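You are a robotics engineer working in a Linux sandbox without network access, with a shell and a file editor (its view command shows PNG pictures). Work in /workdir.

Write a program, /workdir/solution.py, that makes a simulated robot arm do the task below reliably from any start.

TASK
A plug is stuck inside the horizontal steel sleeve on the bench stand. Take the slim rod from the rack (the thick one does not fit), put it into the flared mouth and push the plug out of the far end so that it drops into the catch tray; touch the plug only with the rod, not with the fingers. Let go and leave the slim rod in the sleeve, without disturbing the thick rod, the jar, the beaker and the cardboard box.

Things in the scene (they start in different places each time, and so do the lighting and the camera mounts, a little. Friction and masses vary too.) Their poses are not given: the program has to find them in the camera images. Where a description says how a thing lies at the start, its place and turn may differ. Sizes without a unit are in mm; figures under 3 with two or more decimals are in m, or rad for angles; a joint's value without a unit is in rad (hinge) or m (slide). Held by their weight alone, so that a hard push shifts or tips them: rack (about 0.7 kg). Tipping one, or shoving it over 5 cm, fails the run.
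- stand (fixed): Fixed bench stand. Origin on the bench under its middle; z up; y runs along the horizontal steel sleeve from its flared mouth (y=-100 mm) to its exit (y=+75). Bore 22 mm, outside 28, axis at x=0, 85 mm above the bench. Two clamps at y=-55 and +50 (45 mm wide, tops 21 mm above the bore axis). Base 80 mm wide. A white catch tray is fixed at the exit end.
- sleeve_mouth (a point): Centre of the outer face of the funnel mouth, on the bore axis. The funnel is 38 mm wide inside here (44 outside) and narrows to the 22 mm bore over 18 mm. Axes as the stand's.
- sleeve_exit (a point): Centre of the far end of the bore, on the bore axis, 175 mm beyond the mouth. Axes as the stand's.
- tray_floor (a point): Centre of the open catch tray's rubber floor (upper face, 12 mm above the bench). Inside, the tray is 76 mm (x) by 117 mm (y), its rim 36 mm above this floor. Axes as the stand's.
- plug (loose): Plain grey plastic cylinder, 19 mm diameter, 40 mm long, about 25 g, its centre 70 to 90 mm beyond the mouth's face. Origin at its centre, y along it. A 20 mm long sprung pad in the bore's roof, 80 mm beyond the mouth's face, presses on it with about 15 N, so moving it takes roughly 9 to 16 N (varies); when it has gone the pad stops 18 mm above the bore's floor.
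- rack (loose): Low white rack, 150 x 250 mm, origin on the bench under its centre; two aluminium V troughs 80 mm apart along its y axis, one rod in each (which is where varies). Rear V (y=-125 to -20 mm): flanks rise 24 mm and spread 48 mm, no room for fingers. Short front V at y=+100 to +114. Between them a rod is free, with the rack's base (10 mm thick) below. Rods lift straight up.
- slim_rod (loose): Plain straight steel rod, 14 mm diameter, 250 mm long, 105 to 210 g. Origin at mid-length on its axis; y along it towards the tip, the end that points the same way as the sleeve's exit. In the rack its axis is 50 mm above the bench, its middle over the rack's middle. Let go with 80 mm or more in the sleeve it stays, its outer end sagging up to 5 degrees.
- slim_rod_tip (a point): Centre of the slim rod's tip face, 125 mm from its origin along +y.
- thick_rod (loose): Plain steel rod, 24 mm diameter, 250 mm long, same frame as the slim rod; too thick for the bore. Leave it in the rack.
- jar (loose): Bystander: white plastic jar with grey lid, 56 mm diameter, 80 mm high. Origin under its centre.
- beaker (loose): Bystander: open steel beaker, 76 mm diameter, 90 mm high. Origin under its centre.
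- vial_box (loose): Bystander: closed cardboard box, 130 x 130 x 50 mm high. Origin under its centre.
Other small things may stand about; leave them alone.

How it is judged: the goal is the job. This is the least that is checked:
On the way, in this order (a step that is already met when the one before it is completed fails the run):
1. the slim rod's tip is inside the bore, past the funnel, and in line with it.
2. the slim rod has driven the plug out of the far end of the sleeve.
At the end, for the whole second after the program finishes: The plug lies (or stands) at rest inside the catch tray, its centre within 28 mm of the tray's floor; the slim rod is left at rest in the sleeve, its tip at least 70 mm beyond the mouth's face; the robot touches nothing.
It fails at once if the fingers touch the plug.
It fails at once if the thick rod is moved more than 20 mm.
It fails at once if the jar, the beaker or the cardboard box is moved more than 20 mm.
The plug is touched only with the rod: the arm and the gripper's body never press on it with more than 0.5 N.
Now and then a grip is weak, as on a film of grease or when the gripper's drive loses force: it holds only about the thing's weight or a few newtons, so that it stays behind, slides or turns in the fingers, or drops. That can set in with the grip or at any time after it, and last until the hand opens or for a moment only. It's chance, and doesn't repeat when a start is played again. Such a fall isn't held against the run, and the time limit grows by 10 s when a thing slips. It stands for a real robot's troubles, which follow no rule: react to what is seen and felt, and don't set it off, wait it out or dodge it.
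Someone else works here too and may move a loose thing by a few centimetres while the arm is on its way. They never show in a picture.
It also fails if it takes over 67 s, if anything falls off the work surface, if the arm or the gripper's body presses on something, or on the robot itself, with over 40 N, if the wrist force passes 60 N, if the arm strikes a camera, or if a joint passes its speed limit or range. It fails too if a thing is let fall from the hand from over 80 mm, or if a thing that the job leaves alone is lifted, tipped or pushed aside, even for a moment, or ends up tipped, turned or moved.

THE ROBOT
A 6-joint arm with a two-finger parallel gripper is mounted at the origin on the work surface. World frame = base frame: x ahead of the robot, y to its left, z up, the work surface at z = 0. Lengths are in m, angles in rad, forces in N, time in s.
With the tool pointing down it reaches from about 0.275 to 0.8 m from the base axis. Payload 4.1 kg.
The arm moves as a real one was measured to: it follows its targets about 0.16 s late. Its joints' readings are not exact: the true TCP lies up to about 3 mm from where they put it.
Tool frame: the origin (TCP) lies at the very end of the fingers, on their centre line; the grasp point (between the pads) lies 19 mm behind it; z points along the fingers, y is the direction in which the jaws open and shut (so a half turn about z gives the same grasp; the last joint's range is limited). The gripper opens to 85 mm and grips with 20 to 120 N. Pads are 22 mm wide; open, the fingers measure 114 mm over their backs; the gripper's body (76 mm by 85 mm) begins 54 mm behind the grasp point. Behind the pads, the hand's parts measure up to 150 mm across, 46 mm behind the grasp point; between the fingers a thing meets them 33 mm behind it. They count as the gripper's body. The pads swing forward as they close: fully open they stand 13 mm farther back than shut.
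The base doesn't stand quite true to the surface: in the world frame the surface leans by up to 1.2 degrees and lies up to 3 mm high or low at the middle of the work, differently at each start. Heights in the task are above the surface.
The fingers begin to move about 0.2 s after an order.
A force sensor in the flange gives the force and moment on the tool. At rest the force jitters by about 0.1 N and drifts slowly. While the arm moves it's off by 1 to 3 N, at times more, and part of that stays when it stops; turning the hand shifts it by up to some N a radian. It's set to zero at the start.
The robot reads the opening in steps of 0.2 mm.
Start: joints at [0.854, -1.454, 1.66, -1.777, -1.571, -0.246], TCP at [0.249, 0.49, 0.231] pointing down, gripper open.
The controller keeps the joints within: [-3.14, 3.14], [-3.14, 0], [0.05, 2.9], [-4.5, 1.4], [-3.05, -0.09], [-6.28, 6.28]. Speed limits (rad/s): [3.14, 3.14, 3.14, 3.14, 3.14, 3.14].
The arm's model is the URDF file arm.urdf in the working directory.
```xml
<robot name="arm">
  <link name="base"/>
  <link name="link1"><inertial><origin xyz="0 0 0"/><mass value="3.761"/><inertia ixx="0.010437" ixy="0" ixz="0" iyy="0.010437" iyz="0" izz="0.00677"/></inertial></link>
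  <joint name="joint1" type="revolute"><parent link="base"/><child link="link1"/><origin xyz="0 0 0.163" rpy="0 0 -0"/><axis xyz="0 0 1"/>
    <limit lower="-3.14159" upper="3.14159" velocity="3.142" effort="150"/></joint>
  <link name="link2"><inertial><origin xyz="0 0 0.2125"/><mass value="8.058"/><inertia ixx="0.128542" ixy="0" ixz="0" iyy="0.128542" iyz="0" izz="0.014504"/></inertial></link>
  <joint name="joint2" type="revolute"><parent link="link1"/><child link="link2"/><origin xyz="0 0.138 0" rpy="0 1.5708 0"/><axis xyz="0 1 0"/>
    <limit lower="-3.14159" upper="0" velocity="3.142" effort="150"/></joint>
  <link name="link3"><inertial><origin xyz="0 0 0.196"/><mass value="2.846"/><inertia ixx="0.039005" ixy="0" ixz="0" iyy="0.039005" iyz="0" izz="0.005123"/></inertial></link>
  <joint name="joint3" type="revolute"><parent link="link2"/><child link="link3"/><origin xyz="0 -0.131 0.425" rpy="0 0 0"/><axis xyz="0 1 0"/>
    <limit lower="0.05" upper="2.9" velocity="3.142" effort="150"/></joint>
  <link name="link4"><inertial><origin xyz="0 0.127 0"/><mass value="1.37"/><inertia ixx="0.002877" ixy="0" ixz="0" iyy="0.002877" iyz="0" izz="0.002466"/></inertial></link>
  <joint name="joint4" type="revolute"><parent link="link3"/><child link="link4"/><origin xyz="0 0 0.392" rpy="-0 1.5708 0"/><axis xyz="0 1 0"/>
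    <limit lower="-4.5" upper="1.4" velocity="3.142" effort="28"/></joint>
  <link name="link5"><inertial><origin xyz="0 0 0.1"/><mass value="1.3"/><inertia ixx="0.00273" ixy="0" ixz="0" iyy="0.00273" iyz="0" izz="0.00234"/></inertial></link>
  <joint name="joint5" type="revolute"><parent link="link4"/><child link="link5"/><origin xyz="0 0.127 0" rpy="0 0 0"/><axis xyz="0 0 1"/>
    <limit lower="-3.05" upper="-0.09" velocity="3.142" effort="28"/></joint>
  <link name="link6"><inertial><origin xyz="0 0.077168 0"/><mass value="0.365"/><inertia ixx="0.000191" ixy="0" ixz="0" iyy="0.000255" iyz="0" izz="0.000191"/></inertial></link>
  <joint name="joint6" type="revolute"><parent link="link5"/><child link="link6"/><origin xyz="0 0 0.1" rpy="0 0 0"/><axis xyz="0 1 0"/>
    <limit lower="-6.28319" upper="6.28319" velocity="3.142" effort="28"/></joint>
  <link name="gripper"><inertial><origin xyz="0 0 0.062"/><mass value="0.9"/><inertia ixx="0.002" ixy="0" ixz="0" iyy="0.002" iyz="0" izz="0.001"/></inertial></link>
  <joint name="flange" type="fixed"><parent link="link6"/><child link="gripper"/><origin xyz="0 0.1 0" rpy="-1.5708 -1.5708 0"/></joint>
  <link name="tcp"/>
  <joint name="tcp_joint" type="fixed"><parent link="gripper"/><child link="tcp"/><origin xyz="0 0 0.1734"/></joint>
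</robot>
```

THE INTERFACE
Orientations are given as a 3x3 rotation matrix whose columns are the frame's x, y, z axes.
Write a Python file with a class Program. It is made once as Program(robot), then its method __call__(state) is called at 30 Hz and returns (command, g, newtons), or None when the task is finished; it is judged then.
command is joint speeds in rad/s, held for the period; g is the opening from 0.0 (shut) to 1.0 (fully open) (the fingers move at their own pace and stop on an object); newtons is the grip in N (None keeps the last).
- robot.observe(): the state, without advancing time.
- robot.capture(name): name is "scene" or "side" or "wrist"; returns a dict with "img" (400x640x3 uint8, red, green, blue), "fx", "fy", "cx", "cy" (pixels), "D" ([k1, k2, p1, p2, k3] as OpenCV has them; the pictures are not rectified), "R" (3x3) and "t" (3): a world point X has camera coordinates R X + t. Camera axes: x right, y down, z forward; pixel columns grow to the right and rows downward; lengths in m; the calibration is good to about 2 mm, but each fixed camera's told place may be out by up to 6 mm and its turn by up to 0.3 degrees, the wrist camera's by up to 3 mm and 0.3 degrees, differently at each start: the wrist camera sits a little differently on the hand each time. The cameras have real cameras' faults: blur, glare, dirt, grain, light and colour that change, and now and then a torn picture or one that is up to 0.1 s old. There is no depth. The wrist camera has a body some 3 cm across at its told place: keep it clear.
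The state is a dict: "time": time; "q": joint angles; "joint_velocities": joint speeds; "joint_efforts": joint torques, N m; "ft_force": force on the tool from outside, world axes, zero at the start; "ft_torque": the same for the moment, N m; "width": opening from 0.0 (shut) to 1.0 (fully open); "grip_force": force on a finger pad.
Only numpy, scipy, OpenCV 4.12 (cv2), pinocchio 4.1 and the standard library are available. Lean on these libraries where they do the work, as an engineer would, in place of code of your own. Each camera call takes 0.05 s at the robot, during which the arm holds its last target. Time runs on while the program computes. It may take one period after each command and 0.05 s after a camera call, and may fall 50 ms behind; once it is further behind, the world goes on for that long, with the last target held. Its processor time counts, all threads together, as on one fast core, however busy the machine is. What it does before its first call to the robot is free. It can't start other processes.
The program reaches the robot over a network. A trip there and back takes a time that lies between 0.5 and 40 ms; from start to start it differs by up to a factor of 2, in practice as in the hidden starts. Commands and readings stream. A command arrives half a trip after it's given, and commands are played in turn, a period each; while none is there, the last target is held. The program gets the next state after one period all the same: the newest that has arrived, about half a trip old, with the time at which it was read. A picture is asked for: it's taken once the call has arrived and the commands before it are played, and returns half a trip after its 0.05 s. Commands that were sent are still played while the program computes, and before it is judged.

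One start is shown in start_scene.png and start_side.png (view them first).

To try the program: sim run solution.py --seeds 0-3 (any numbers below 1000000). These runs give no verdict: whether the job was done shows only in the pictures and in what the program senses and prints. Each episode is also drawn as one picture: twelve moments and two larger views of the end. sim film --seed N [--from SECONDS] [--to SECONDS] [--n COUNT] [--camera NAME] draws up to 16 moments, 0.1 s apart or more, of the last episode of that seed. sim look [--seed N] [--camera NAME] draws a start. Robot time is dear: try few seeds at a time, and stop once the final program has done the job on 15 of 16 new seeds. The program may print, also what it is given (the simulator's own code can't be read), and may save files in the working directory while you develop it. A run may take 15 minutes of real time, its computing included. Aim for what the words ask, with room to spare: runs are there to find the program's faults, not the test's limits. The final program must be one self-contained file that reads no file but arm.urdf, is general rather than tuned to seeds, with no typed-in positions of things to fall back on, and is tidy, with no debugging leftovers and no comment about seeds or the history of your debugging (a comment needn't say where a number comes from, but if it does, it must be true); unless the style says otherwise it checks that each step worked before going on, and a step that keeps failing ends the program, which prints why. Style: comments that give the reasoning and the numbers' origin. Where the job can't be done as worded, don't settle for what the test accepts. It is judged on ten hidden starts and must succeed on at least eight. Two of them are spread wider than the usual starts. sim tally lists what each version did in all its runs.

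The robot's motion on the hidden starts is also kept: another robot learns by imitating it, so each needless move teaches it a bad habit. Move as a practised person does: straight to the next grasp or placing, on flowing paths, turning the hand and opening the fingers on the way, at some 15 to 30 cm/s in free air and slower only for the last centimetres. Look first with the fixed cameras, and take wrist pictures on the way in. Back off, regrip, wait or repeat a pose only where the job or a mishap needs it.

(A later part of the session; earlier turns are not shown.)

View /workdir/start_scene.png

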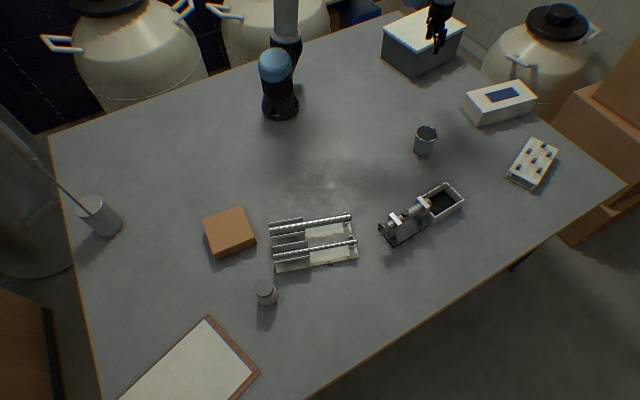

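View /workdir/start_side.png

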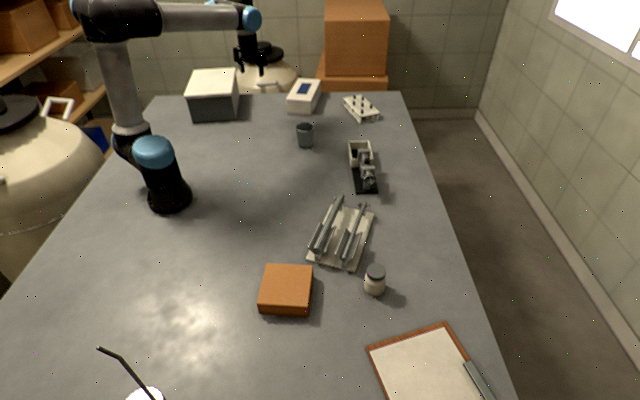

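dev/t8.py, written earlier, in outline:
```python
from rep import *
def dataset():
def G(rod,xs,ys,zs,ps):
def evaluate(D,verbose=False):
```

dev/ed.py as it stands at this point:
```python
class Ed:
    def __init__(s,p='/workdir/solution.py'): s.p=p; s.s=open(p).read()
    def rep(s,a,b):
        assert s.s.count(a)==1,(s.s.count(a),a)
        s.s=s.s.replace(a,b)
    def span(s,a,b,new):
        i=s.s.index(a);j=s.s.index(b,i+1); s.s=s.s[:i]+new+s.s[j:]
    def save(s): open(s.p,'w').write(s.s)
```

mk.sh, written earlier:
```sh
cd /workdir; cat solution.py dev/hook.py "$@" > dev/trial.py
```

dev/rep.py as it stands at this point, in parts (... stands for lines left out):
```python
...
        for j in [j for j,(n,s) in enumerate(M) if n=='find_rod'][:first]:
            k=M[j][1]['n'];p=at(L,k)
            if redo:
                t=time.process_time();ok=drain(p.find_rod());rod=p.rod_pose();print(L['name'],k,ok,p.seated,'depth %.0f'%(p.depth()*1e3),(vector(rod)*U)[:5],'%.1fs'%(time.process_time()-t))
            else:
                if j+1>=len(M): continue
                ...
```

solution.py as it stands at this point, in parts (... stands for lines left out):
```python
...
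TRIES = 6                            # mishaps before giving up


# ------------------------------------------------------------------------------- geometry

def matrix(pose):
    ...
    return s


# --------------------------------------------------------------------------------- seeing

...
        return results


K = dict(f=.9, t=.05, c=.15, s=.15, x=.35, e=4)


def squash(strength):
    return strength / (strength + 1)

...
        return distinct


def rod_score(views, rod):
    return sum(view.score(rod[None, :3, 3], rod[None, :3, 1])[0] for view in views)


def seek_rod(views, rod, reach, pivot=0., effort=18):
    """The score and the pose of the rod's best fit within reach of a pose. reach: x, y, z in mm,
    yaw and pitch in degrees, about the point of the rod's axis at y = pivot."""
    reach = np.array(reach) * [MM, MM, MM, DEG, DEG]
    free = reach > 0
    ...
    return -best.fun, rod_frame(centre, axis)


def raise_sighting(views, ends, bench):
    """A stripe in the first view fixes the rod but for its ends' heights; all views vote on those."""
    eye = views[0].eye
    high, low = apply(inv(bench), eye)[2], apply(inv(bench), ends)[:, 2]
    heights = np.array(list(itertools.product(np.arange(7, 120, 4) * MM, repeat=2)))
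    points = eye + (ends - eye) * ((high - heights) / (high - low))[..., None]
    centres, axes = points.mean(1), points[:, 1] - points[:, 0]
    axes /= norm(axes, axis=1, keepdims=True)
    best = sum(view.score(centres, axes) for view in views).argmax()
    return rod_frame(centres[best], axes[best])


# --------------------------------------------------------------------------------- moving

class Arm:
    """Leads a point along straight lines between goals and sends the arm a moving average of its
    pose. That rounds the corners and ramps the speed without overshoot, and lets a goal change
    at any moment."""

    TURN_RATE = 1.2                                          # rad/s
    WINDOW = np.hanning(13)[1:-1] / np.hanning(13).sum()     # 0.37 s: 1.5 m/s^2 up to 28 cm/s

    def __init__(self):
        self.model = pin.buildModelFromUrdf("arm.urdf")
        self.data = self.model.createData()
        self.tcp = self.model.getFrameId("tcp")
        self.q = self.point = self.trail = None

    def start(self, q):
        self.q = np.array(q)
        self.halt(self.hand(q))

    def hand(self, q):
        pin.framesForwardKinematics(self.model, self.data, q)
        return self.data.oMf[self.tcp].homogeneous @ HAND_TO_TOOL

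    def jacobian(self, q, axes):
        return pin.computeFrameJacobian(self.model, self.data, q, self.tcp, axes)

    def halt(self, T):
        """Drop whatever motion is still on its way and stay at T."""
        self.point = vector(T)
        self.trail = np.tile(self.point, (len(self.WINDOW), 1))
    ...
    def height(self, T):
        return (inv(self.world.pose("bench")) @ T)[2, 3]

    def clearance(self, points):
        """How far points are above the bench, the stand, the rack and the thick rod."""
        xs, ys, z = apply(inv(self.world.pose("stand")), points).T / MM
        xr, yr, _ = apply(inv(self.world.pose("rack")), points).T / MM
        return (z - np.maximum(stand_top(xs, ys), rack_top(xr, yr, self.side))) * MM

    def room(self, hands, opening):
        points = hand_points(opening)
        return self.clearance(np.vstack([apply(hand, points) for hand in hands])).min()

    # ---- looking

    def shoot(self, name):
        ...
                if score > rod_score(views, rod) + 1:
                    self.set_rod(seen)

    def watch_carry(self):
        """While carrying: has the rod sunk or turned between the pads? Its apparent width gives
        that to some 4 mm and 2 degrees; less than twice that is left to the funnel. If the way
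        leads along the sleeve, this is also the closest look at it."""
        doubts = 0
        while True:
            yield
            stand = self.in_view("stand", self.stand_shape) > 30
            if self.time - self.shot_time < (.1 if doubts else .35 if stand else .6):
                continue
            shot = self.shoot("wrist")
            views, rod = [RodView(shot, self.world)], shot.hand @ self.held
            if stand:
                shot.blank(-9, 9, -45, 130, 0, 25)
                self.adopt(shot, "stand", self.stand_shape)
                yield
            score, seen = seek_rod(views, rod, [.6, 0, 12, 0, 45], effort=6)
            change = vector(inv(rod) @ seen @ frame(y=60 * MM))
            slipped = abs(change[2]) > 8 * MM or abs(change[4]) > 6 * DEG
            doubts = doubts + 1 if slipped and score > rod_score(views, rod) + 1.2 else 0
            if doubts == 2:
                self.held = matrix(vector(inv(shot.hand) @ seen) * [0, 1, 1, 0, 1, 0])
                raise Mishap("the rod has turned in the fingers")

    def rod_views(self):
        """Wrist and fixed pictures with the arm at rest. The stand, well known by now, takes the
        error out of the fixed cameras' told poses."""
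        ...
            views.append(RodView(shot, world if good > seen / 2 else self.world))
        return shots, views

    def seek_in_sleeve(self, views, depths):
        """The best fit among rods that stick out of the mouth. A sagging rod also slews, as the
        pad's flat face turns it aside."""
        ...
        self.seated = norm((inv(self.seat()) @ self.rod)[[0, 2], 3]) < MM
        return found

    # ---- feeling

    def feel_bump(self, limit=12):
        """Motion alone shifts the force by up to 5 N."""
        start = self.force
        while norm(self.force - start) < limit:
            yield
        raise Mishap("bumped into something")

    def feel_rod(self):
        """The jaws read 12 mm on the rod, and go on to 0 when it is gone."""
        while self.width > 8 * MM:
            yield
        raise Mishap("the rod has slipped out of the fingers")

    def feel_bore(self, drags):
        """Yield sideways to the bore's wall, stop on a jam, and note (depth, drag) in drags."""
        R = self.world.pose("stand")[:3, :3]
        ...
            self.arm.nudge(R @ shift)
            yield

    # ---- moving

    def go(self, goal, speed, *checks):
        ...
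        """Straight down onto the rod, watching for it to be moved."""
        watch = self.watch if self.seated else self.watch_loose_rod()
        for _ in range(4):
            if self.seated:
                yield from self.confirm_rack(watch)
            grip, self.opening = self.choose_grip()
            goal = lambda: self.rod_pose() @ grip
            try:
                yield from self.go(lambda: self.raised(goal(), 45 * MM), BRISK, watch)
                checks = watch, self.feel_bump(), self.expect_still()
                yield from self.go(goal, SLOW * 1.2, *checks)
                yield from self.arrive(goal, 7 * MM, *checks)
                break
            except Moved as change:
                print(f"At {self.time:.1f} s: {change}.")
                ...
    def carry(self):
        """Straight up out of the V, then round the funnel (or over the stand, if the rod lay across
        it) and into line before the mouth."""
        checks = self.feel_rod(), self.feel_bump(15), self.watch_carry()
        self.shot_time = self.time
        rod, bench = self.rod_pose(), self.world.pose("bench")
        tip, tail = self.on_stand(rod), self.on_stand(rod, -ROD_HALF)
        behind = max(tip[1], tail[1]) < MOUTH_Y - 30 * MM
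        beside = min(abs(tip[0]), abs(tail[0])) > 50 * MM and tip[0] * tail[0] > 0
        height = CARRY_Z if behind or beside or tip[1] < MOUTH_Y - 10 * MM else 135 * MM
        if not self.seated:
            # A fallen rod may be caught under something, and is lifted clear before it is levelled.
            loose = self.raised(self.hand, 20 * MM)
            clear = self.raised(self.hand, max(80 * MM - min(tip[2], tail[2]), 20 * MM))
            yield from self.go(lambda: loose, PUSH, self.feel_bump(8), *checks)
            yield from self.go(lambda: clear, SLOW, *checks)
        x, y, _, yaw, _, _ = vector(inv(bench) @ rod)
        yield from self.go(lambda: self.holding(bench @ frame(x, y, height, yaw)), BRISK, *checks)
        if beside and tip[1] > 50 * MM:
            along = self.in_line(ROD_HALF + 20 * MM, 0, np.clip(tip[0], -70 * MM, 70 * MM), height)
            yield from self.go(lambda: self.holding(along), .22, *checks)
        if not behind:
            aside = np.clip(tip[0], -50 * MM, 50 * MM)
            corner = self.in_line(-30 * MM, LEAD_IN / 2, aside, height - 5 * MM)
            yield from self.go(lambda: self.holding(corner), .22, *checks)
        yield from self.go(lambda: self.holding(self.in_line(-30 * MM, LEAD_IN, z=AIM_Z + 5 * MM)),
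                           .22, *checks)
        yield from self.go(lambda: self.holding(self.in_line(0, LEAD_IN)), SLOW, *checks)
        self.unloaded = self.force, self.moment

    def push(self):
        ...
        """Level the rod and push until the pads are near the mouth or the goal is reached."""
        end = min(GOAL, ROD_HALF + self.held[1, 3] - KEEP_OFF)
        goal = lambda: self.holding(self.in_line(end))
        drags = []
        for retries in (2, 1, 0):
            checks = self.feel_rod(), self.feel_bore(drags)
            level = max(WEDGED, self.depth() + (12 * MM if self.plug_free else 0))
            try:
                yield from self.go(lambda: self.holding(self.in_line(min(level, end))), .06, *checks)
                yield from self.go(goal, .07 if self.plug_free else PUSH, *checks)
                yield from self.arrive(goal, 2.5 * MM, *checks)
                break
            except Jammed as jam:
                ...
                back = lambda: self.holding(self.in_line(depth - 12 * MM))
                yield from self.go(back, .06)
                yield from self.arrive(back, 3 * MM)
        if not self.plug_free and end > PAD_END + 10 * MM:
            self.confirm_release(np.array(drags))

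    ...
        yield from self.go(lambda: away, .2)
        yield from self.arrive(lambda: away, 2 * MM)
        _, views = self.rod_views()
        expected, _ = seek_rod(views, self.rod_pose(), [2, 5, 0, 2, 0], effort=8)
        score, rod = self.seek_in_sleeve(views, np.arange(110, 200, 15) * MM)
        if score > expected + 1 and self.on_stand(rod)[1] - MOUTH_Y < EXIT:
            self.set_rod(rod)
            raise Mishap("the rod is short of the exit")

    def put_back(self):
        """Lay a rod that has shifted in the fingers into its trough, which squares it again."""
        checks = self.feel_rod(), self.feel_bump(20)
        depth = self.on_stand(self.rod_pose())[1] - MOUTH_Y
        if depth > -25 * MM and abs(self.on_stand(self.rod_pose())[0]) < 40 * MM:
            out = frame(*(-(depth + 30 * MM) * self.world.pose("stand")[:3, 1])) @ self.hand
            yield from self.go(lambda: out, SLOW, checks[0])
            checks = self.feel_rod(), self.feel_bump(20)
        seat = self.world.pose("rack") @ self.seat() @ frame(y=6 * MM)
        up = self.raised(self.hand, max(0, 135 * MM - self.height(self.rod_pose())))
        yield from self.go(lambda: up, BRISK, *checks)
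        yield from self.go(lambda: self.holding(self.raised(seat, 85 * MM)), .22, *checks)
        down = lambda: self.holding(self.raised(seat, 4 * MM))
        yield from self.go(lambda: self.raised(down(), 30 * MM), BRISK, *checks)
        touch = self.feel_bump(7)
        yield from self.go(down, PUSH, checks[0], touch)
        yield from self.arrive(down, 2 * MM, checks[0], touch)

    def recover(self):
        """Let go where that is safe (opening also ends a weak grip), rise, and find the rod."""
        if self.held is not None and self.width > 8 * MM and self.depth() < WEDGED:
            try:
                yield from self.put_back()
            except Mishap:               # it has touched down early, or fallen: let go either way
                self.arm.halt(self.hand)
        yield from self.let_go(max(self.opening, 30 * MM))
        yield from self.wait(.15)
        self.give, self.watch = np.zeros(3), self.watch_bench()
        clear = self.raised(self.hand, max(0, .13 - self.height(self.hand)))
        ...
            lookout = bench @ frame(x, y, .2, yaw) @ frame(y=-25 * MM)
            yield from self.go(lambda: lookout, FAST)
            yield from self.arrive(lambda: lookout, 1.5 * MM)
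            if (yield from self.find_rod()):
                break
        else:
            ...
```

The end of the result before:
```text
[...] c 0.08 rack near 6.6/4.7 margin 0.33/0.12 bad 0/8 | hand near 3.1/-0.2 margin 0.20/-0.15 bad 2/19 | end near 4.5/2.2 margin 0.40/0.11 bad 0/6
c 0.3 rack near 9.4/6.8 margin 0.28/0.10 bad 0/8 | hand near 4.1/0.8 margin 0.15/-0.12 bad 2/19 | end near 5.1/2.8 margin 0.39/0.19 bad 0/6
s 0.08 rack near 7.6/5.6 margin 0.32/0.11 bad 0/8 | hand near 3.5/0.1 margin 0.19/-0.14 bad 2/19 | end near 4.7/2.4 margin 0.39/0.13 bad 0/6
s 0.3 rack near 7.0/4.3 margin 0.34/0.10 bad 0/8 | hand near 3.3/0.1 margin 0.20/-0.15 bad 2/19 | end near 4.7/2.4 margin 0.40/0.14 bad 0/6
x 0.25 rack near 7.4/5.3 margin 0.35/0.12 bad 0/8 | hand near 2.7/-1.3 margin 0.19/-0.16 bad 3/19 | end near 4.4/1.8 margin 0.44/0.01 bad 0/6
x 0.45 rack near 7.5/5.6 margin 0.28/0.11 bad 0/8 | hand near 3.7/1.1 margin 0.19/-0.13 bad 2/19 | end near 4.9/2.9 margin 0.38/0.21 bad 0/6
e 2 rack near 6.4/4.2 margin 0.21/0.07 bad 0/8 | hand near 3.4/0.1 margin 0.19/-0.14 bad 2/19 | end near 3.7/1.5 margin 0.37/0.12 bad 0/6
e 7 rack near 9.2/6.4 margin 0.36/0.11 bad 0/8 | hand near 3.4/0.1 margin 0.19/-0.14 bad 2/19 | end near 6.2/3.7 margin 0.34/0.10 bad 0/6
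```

```bash
cd /workdir/dev; python3 -c "
from t8 import *
D=dataset();K['x']=.42;evaluate([d for d in D if d[0]=='hand'],True)
ims=[]
for kind,name,k,v,rod in D:
  if kind=='hand':
    L=run(name);p=at(L,k);sh=p.shoot('wrist');im=L['caps'][k][1]['img'].copy()
    for s in(-1,1):
      for a in sh.project(p.world.camera(sh),apply(rod,np.array([[s*.00686,y,0] for y in np.arange(.02,.11,.02)])))[0]: cv2.circle(im,tuple((a*16).astype(int).tolist()),10,(255,0,255),-1,cv2.LINE_AA,4)
    im=cv2.resize(im[:300,290:390],None,fx=2,fy=2,interpolation=cv2.INTER_CUBIC);cv2.putText(im,name+' %d'%k,(2,15),0,.5,(255,255,0),1);ims.append(im)
grid(ims,'o',10,1)"
```

View /workdir/pics/o.png

```text
hand 782423 8 3.9 3.1 [0. 0. 0. 0.] [-0.4  0.  -4.   9. ]
hand 782423 9 3.7 2.6 [-0.4  0.   0.   3. ] [-0.4  0.  -6.   9. ]
hand 782423 10 2.4 2.1 [ 0.4  0.  -2.  -1.5] [  0.   0. -12.  -3.]
hand 782423 11 3.8 3.8 [-0.4  0.   2.   0. ] [ -0.4   0.  -12.    0. ]
hand 782423 12 4.7 4.2 [-0.4  0.   2.   0. ] [ -0.4   0.  -12.    0. ]
hand 474853 8 3.9 3.4 [-0.4  0.   0.   3. ] [-0.4  0.  -4.   9. ]
hand 474853 9 2.0 1.0 [0. 0. 0. 0.] [-0.4  0.  -4.   9. ]
hand 474853 10 1.5 2.0 [ -0.4   0.  -12.   -1.5] [ -0.4   0.  -12.   -1.5]
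hand 474853 11 3.5 3.1 [ 0.  0.  2. -3.] [  0.    0.  -12.   -4.5]
hand 312733 10 5.3 4.2 [-0.4  0.   4.   0. ] [-0.4  0.  -4.   9. ]
hand 312733 11 2.2 2.1 [-0.4  0.   2.   6. ] [  0.    0.  -12.   13.5]
hand 312733 12 5.3 4.0 [-0.4  0.   4.   0. ] [-0.4  0.  -6.   9. ]
hand 856160 11 4.9 3.9 [-0.4  0.   4.   1.5] [-0.4  0.  -4.   9. ]
hand 153557 11 4.5 2.8 [-0.4  0.   2.  -1.5] [-0.4  0.  12.  -9. ]
hand 098629 11 3.9 2.7 [-0.4  0.   4.   0. ] [ 0.  0.  8. -9.]
hand 098629 12 4.1 3.1 [ 0.  0. -2.  3.] [ 0.  0.  8. -9.]
hand 237144 10 4.2 4.0 [-0.4  0.   0.   0. ] [-0.4  0.  10.  -9. ]
hand 237144 11 0.9 0.9 [  0.   0.  10. -36.] [  0.   0.  10. -36.]
hand 876393 12 3.9 2.9 [-0.4  0.   4.   0. ] [-0.4  0.  12.  -9. ]
```

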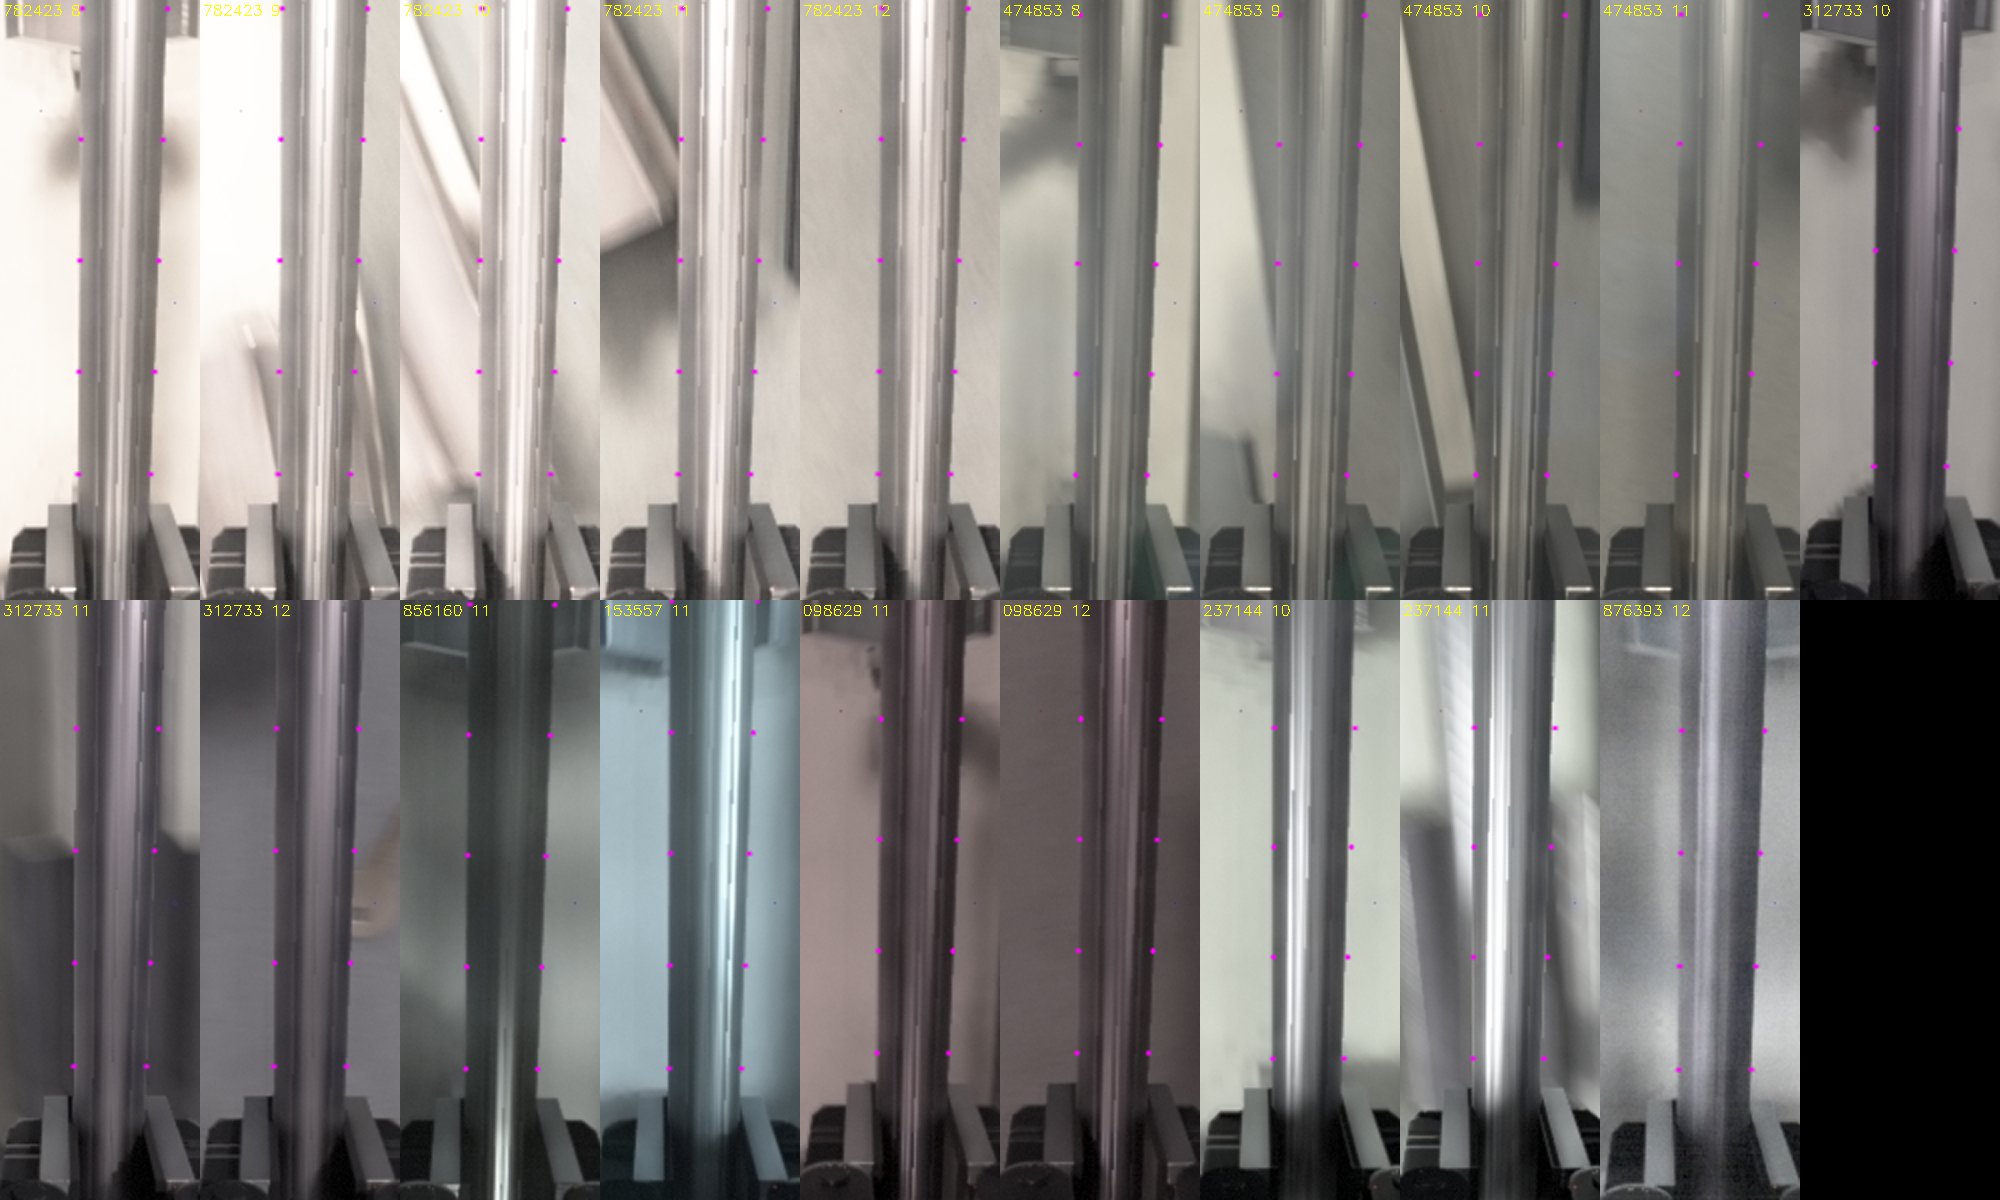

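```bash
cd /workdir/dev; python3 - <<'E'
from ed import *
e=Ed()
e.rep("K = dict(f=.9, t=.05, c=.15, s=.15, x=.35, e=4)\n\n\n","")
for k,v in dict(f='.9',t='.07',c='.15',s='.15',x='.42',e='4').items(): e.rep("K['%s']"%k,v)
e.span('def rod_score','def seek_rod','''def rod_score(views, rod):
    return sum(view.score(rod[None, :3, 3], rod[None, :3, 1])[0] for view in views)


''')
e.rep('''    """The score and the pose of the rod's best fit within reach of a pose. reach: x, y, z in mm,
    yaw and pitch in degrees, about the point of the rod's axis at y = pivot."""''','''    """The score and the pose of the rod's best fit within reach of a pose. views: anything with a
    score(). reach: x, y, z in mm, yaw and pitch in degrees, about the rod's point at y = pivot."""''')
e.span('def raise_sighting','# ------------------------------------------------------------------','''def raise_sighting(views, ends, bench):
    """A stripe in the first view fixes the rod but for its ends' heights; all views vote on those."""
    eye = views[0].eye
    high, low = apply(inv(bench), eye)[2], apply(inv(bench), ends)[:, 2]
    heights = np.array(list(itertools.product(np.arange(7, 120, 5) * MM, repeat=2)))
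    points = eye + (ends - eye) * ((high - heights) / (high - low))[..., None]
    centres, axes = points.mean(1), points[:, 1] - points[:, 0]
    axes /= norm(axes, axis=1, keepdims=True)
    best = sum(view.score(centres, axes) for view in views).argmax()
    return rod_frame(centres[best], axes[best])


class Ground:
    """What is known to stand on the bench: the stand, and the rack with the thick rod."""

    def __init__(self, world, side):
        self.to_stand, self.to_rack = inv(world.pose("stand")), inv(world.pose("rack"))
        self.side = side

    def clearance(self, points):
        """How far points are above it."""
        xs, ys, z = np.moveaxis(apply(self.to_stand, points), -1, 0) / MM
        xr, yr, _ = np.moveaxis(apply(self.to_rack, points), -1, 0) / MM
        return (z - np.maximum(stand_top(xs, ys), rack_top(xr, yr, self.side))) * MM

    def score(self, centres, axes):
        """Like RodView.score(), from physics: a rod doesn't lie inside things, and each half rests
        on something. The cost of hovering is capped, for it may rest on a thing not known here."""
        spine = centres[:, None] + np.linspace(-ROD_HALF, ROD_HALF, 50)[:, None] * axes[:, None]
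        across = np.cross(axes, EZ)[:, None]
        gap = np.min([self.clearance(spine + ROD_R * (np.sin(a) * across - np.cos(a) * EZ))
                      for a in (-45 * DEG, 0, 45 * DEG)], 0)
        x, y, z = np.moveaxis(apply(self.to_stand, spine), -1, 0)
        play = np.interp(y - MOUTH_Y, [0, THROAT], [14 * MM, 6 * MM])
        gap[(y > MOUTH_Y) & (np.hypot(x, z - BORE_Z) < play)] = 0
        sunk = np.clip(-gap / (8 * MM), 0, 1).sum(1)
        hovering = np.minimum(abs(gap).reshape(len(gap), 2, -1).min(2) / (5 * MM), 1).sum(1)
        return -.4 * sunk - 3 * hovering


''')
e.span('    def clearance(self, points):\n        """How far points are above the bench','    # ---- looking','''    def room(self, hands, opening):
        points = np.vstack([apply(hand, hand_points(opening)) for hand in hands])
        return Ground(self.world, self.side).clearance(points).min()

''')
e.span('    def watch_carry','    def rod_views','''    def watch_carry(self):
        """While carrying: has the rod turned between the pads? Only its apparent width tells, so
        this catches 12 degrees and more; less is left to the funnel and the force checks. If the
        way leads along the sleeve, this is also the closest look at it."""
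        doubts = 0
        while True:
            yield
            stand = self.in_view("stand", self.stand_shape) > 30
            if self.time - self.shot_time < (.1 if doubts else .35 if stand else .6):
                continue
            shot = self.shoot("wrist")
            views, rod = [RodView(shot, self.world)], shot.hand @ self.held
            if stand:
                shot.blank(-9, 9, -45, 130, 0, 25)
                self.adopt(shot, "stand", self.stand_shape)
            yield
            near, _ = seek_rod(views, rod, [.6, 0, 5, 0, 6], effort=3)
            far, _ = seek_rod(views, rod, [.6, 0, 10, 0, 45], effort=6)
            doubts = doubts + 1 if far > near + 1.2 else 0
            if doubts == 2:
                raise Mishap("the rod has turned in the fingers")

''')
e.span('    def seek_in_sleeve','    # ---- feeling','''    def seek_in_sleeve(self, views, least, most):
        """The best fit among rods let go between two depths. A sagging rod also slews, as the
        pad's flat face turns it aside, and may come to rest on the rack before it wedges."""
        def seek(rod, reach, effort):
            throat = ROD_HALF + THROAT - (self.on_stand(rod)[1] - MOUTH_Y)
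            return seek_rod(views, rod, reach, throat, effort)

        fits = [seek(self.sagging(depth), [3, 12, 0, 5, 1.5 if depth > PAD_END else 6], 8)
                for depth in np.arange(least + 10 * MM, most + 5 * MM, 20 * MM)]
        return seek(max(fits, key=lambda fit: fit[0])[1], [1, 6, 1, 1, 1], 12)

    def seek_fallen(self, views):
        """The best fit in the trough, with the tip in the funnel, or wherever a stripe shows."""
        bench, judges = self.world.pose("bench"), views + [Ground(self.world, self.side)]
        score, rod = seek_rod(judges, self.world.pose("rack") @ self.seat(), [.7, 80, 0, .2, 0])
        fits = [(1.15 * score, rod)]     # this one has less freedom to fit by chance
        starts = [self.in_line(15 * MM, 10 * DEG)]
        fits += [seek_rod(judges, starts[0], [6, 25, 6, 12, 9], ROD_HALF, 35)]
        x, y, _, yaw, _, _ = vector(inv(bench) @ self.hand)
        for ends in views[0].sightings(bench @ frame(x, y, 35 * MM, yaw), 7):
            fits.append(seek_rod(judges, raise_sighting(judges, ends, bench), [7, 40, 5, 2, 2.5]))
        best = max(range(len(fits)), key=lambda i: fits[i][0])
        return fits[0] if best == 0 else seek_rod(judges, fits[best][1], [3, 15, 4, 1, 2], effort=25)

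    def find_rod(self, was_in):
        """Look down from above the rod's last place, where it was so deep in the sleeve. Says
        whether it was found; if not, leaves the fixed cameras' guess as the next place to look."""
        shots, views = self.rod_views()
        if self.in_view("rack", self.rack_shapes[self.side]) > 45:
            yield from self.look_at_rack(shots[0])
        score = 0.
        if was_in > WEDGED:              # slipping in the fingers can only leave it less deep
            score, rod = self.seek_in_sleeve(views, WEDGED - 5 * MM, was_in + 5 * MM)
        if score < 3:
            score, rod = self.seek_fallen(views)
        found = score >= 3 and rod_score(views[:1], rod) > 1
        if not found:
            lying = Shape()
            lying.cylinder(0, -120, 120, ROD_R / MM, ROD_R / MM)
            (_, pose), = self.world.sweep(shots[1:], [lying], (0, 0), (.3, .45),
                                          vector(self.hand)[3] + np.arange(-88, 90, 2) * DEG, 3 * MM)
            rod = self.world.pose("bench") @ matrix(pose) @ frame(z=ROD_R)
        self.set_rod(rod)
        self.seated = norm((inv(self.seat()) @ self.rod)[[0, 2], 3]) < 2 * MM
        return found

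''')
e.span('    def feel_bump','    def feel_rod','''    def feel_bump(self, limit=12):
        """Motion alone shifts the force by up to 5 N."""
        start = self.force
        while norm(self.force - start) < limit:
            yield
        raise Mishap("bumped into something")

    def feel_snag(self):
        """On lifting. The pads press the rod down as they close, so only a pull counts."""
        while self.force[2] > self.unloaded[0][2] - 10:
            yield
        raise Mishap("the rod is caught on something")

''')
e.span('    def feel_bore','    # ---- moving','''    def feel_bore(self):
        """Yield sideways to the bore's wall, stop on a jam, and feel for the plug's release: it
        drags with 6 N or more until its rear face leaves the pad, and then not at all. If that
        isn't felt at the right depth, the rod has slid in the fingers."""
        R = self.world.pose("stand")[:3, :3]
        dragged_at = 0.
        while True:
            depth, force = self.depth(), R.T @ (self.force - self.unloaded[0])
            moment = R.T @ (self.moment - self.unloaded[1]) / (WRIST_LEVER - self.held[2, 3])
            drag, side = -moment[0], np.array([-moment[1], 0, force[2]])
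            if drag > (20 if depth > WEDGED - 5 * MM else 7) or norm(side) > 18:
                raise Jammed("the rod jams")
            if drag > 4:
                dragged_at = depth
            if not self.plug_free and depth > PAD_END + 13 * MM:
                if abs(dragged_at - PAD_END) > 7 * MM or drag > 3:
                    raise Mishap("the plug didn't come free: the rod slides in the fingers")
                self.plug_free = True
            # The held rod's tip gives by about 1 mm per N, so 1.2 mm/s per N settles in a second,
            # well behind the arm's 0.2 s of lag. The dead band covers the sensor's noise.
            excess = side - np.clip(side, [-1, 0, -3], [1, 0, 3])
            shift = np.clip(1.2 * MM * excess * DT, -8 * MM - self.give, 8 * MM - self.give)
            self.give = self.give + shift
            self.arm.nudge(R @ shift)
            yield

''')
e.rep("        drags = []\n","")
e.rep("self.feel_bore(drags)","self.feel_bore()")
e.span("        if not self.plug_free and end > PAD_END","    def leave","\n")
e.span("        expected, _ = seek_rod(views","    def put_back",'''        expected, _ = self.seek_in_sleeve(views, self.depth() - 10 * MM, self.depth())
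        short, _ = self.seek_in_sleeve(views, PAD_END, EXIT - 25 * MM)
        if short > expected + 1:
            raise Mishap("the rod is short of the exit")

''')
e.span("    def put_back","    def recover",'''    def put_back(self):
        """Lay a rod that may have shifted in the fingers into its trough, which squares it again."""
        held = self.feel_rod()
        x, y, _ = self.on_stand(self.rod_pose())
        if y > MOUTH_Y - 25 * MM and np.hypot(x, y - MOUTH_Y) < 50 * MM:
            out = frame(*((MOUTH_Y - 30 * MM - y) * self.world.pose("stand")[:3, 1])) @ self.hand
            yield from self.go(lambda: out, SLOW, held)
        else:
            out = self.hand
        up = self.raised(out, max(0, .13 - self.height(out)))
        yield from self.go(lambda: up, SLOW, held, self.feel_snag())
        yield from self.arrive(lambda: up, 1.5 * MM, held)
        _, views = self.rod_views()      # the scene camera sees the tilt from the side
        _, rod = seek_rod(views, self.rod_pose(), [.7, 0, 10, .3, 45], -self.held[1, 3], 25)
        self.held = matrix(vector(inv(self.hand) @ rod) * [0, 1, 1, 0, 1, 0])
        # The fingers come down between the Vs, and stop short: the V catches the last 8 mm.
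        place = self.seat() @ frame(y=inv(self.held)[1, 3] * -1 + 8 * MM, z=8 * MM)
        down = self.holding(self.world.pose("rack") @ place)
        down = self.raised(down, max(0, 3 * MM - self.room([down], 30 * MM)))
        checks = held, self.feel_bump(8)
        yield from self.go(lambda: self.raised(down, 75 * MM), .22, held, self.feel_bump())
        yield from self.go(lambda: self.raised(down, 20 * MM), BRISK, *checks)
        yield from self.go(lambda: down, PUSH, *checks)
        yield from self.arrive(lambda: down, 2 * MM, *checks)

''')
e.rep("y=inv(self.held)[1, 3] * -1 + 8 * MM","y=8 * MM - inv(self.held)[1, 3]")
e.rep('''        yield from self.let_go(max(self.opening, 30 * MM))
''','''        was_in = self.depth()
        yield from self.let_go(max(self.opening, 30 * MM))
''')
e.rep("self.find_rod())","self.find_rod(was_in))")
e.span('''        checks = self.feel_rod(), self.feel_bump(15)''','''        if beside and tip[1]''','''        rod, bench = self.rod_pose(), self.world.pose("bench")
        tip, tail = self.on_stand(rod), self.on_stand(rod, -ROD_HALF)
        behind = max(tip[1], tail[1]) < MOUTH_Y - 30 * MM
        beside = min(abs(tip[0]), abs(tail[0])) > 50 * MM and tip[0] * tail[0] > 0
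        height = CARRY_Z if beside or max(tip[1], tail[1]) < MOUTH_Y - 10 * MM else 135 * MM
        self.shot_time, held, watch = self.time, self.feel_rod(), self.watch_carry()
        checks = held, watch, self.feel_snag()
        if not self.seated:
            # A fallen rod may be caught under something, and is lifted clear before it is levelled.
            loose = self.raised(self.hand, 15 * MM)
            clear = self.raised(self.hand, max(80 * MM - min(tip[2], tail[2]), 20 * MM))
            yield from self.go(lambda: loose, PUSH, *checks)
            yield from self.go(lambda: clear, SLOW, *checks)
        x, y, _, yaw, _, _ = vector(inv(bench) @ rod)
        yield from self.go(lambda: self.holding(bench @ frame(x, y, height, yaw)), BRISK, *checks)
        checks = held, watch, self.feel_bump()
''')
e.rep('''        yield from self.go(lambda: self.holding(self.in_line(0, LEAD_IN)), SLOW, *checks)
''','''        yield from self.go(lambda: self.holding(self.in_line(-8 * MM, LEAD_IN)), SLOW, *checks)
''')
e.rep('''            level = max(WEDGED, self.depth() + (12 * MM if self.plug_free else 0))
            try:
''','''            level = max(WEDGED, self.depth() + (12 * MM if self.plug_free else 0))
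            try:
                if self.depth() < 5 * MM:
                    yield from self.go(lambda: self.holding(self.in_line(8 * MM, LEAD_IN)), .05, *checks)
''')
e.rep('''                yield from self.go(goal, SLOW * 1.2, *checks)
                yield from self.arrive(goal, 7 * MM, *checks)
''','''                if self.seated:
                    yield from self.go(goal, .11, *checks)
                else:                    # fingertips hit hard, and this height is less sure
                    yield from self.go(lambda: self.raised(goal(), 12 * MM), SLOW, *checks)
                    yield from self.go(goal, .025, *checks)
                yield from self.arrive(goal, 7 * MM if self.seated else 3 * MM, *checks)
''')
e.save()
E
sed -i 's/drain(p.find_rod())/drain(p.find_rod(p.depth()))/' rep.py
OMP_NUM_THREADS=1 python3 -c "
from rep import *
finds(range(-4,0),first=2,redo=True)"
cat > collect.py <<'E'
class Program(Program):
    def find_rod(s, *a):
        yield from super().find_rod(*a)
        raise Failed('collected')
E
sed -i 's/WHEN = .*/WHEN = (0.3, 2.0)/' drop.py; sh mk.sh dev/drop.py dev/collect.py; cd ..; sim run dev/trial.py --seeds 8-15 | grep -v -e drawn -e printed; cd dev; python3 -c "
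from rep import *
finds(range(-8,0),'o2')"
```

View /workdir/pics/o2.png

```text
153557 12 True True depth 0 [527.1 -40.2  51.1  11.7  -0.3] 6.5s
153557 20 True False depth 0 [527.6 -42.4  51.8  11.7   0.3] 6.7s
098629 13 True False depth 0 [611.1 -48.3   4.   -3.8   1.2] 6.4s
237144 12 True False depth 0 [ 600.3 -232.3   13.7   -8.2    3.5] 6.2s
237144 19 True True depth 0 [ 442.5 -121.5   52.9    0.8   -0.3] 6.0s
876393 13 True False depth 40 [586.  -52.6  56.   -3.8  13.3] 0.6s
seed 8: ran (10.3 s, 1.6 s of it while the program computed)
  peaks (forces smoothed over 0.04 s; joint_speed as a share of its limit): {'wrist_N': 2.45, 'joint_speed': 0.27}
    At 5.6 s: the fingers closed to 23 mm, not on the slim rod.
    Stopped at 7.5 s: collected.
    644844 pick@3.4 recover@5.6 find_rod@7.3 [True seated=False depth=0 [551. -95.  54. -19.  -0.]]
seed 9: ran (10.19 s, 1.76 s of it while the program computed)
  peaks (forces smoothed over 0.04 s; joint_speed as a share of its limit): {'wrist_N': 4.11, 'joint_speed': 0.23}
    drop at +0.56
    At 5.7 s: the rod has slipped out of the fingers.
    Stopped at 7.2 s: collected.
    983776 pick@2.9 carry@4.6 recover@5.7 find_rod@7.0 [True seated=False depth=0 [636. -49.  18.  -7.  -4.]]
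seed 10: ran (10.5 s, 1.79 s of it while the program computed)
  peaks (forces smoothed over 0.04 s; joint_speed as a share of its limit): {'wrist_N': 4.13, 'joint_speed': 0.25}
    drop at +0.97
    At 5.9 s: the rod has slipped out of the fingers.
    Stopped at 7.5 s: collected.
    635686 pick@2.6 carry@4.3 recover@5.9 find_rod@7.2 [True seated=False depth=0 [598.  17.   8.   8.  -0.]]
seed 11: ran (11.2 s, 1.45 s of it while the program computed)
  peaks (forces smoothed over 0.04 s; joint_speed as a share of its limit): {'wrist_N': 4.44, 'joint_speed': 0.28}
    drop at +1.71
    At 7.1 s: the rod has slipped out of the fingers.
    Stopped at 8.4 s: collected.
    305052 pick@3.0 carry@4.7 recover@7.1 find_rod@8.4 [False seated=False depth=0 [ 622. -147.    4.   -8.   -0.]]
seed 12: ran (10.48 s, 0.15 s of it while the program computed)
  peaks (forces smoothed over 0.04 s; joint_speed as a share of its limit): {'wrist_N': 2.04, 'joint_speed': 0.32}
    drop at +1.99
    At 7.5 s: the rod has slipped out of the fingers.
    Stopped at 9.1 s: collected.
    161391 pick@3.2 carry@4.9 stroke@5.9 recover@7.5 find_rod@8.9 [True seated=False depth=49 [529.  48.  60.  -6.  13.]]
seed 13: ran (10.47 s, 1.74 s of it while the program computed)
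  peaks (forces smoothed over 0.04 s; joint_speed as a share of its limit): {'wrist_N': 4.19, 'joint_speed': 0.28}
    drop at +0.61
    At 6.0 s: the rod has slipped out of the fingers.
    Stopped at 7.5 s: collected.
    916557 pick@3.1 carry@4.8 recover@6.0 find_rod@7.3 [True seated=True depth=0 [ 497. -142.   49.   12.   -1.]]
seed 14: ran (11.0 s, 1.34 s of it while the program computed)
  peaks (forces smoothed over 0.04 s; joint_speed as a share of its limit): {'wrist_N': 2.64, 'joint_speed': 0.28}
    drop at +1.32
    At 6.8 s: the rod has slipped out of the fingers.
    Stopped at 8.4 s: collected.
    506873 pick@3.3 carry@5.0 stroke@6.7 recover@6.8 find_rod@8.2 [True seated=False depth=0 [ 874. -140.    8.   19.   -1.]]
seed 15: ran (12.06 s, 1.76 s of it while the program computed)
  peaks (forces smoothed over 0.04 s; joint_speed as a share of its limit): {'wrist_N': 2.09, 'joint_speed': 0.31}
    drop at +1.87
    At 7.4 s: the rod has slipped out of the fingers.
    Stopped at 9.1 s: collected.
    737417 pick@3.2 carry@5.0 stroke@5.9 recover@7.4 find_rod@8.9 [True seated=False depth=0 [379.  43.   6. -26.   2.]]
8 run
```

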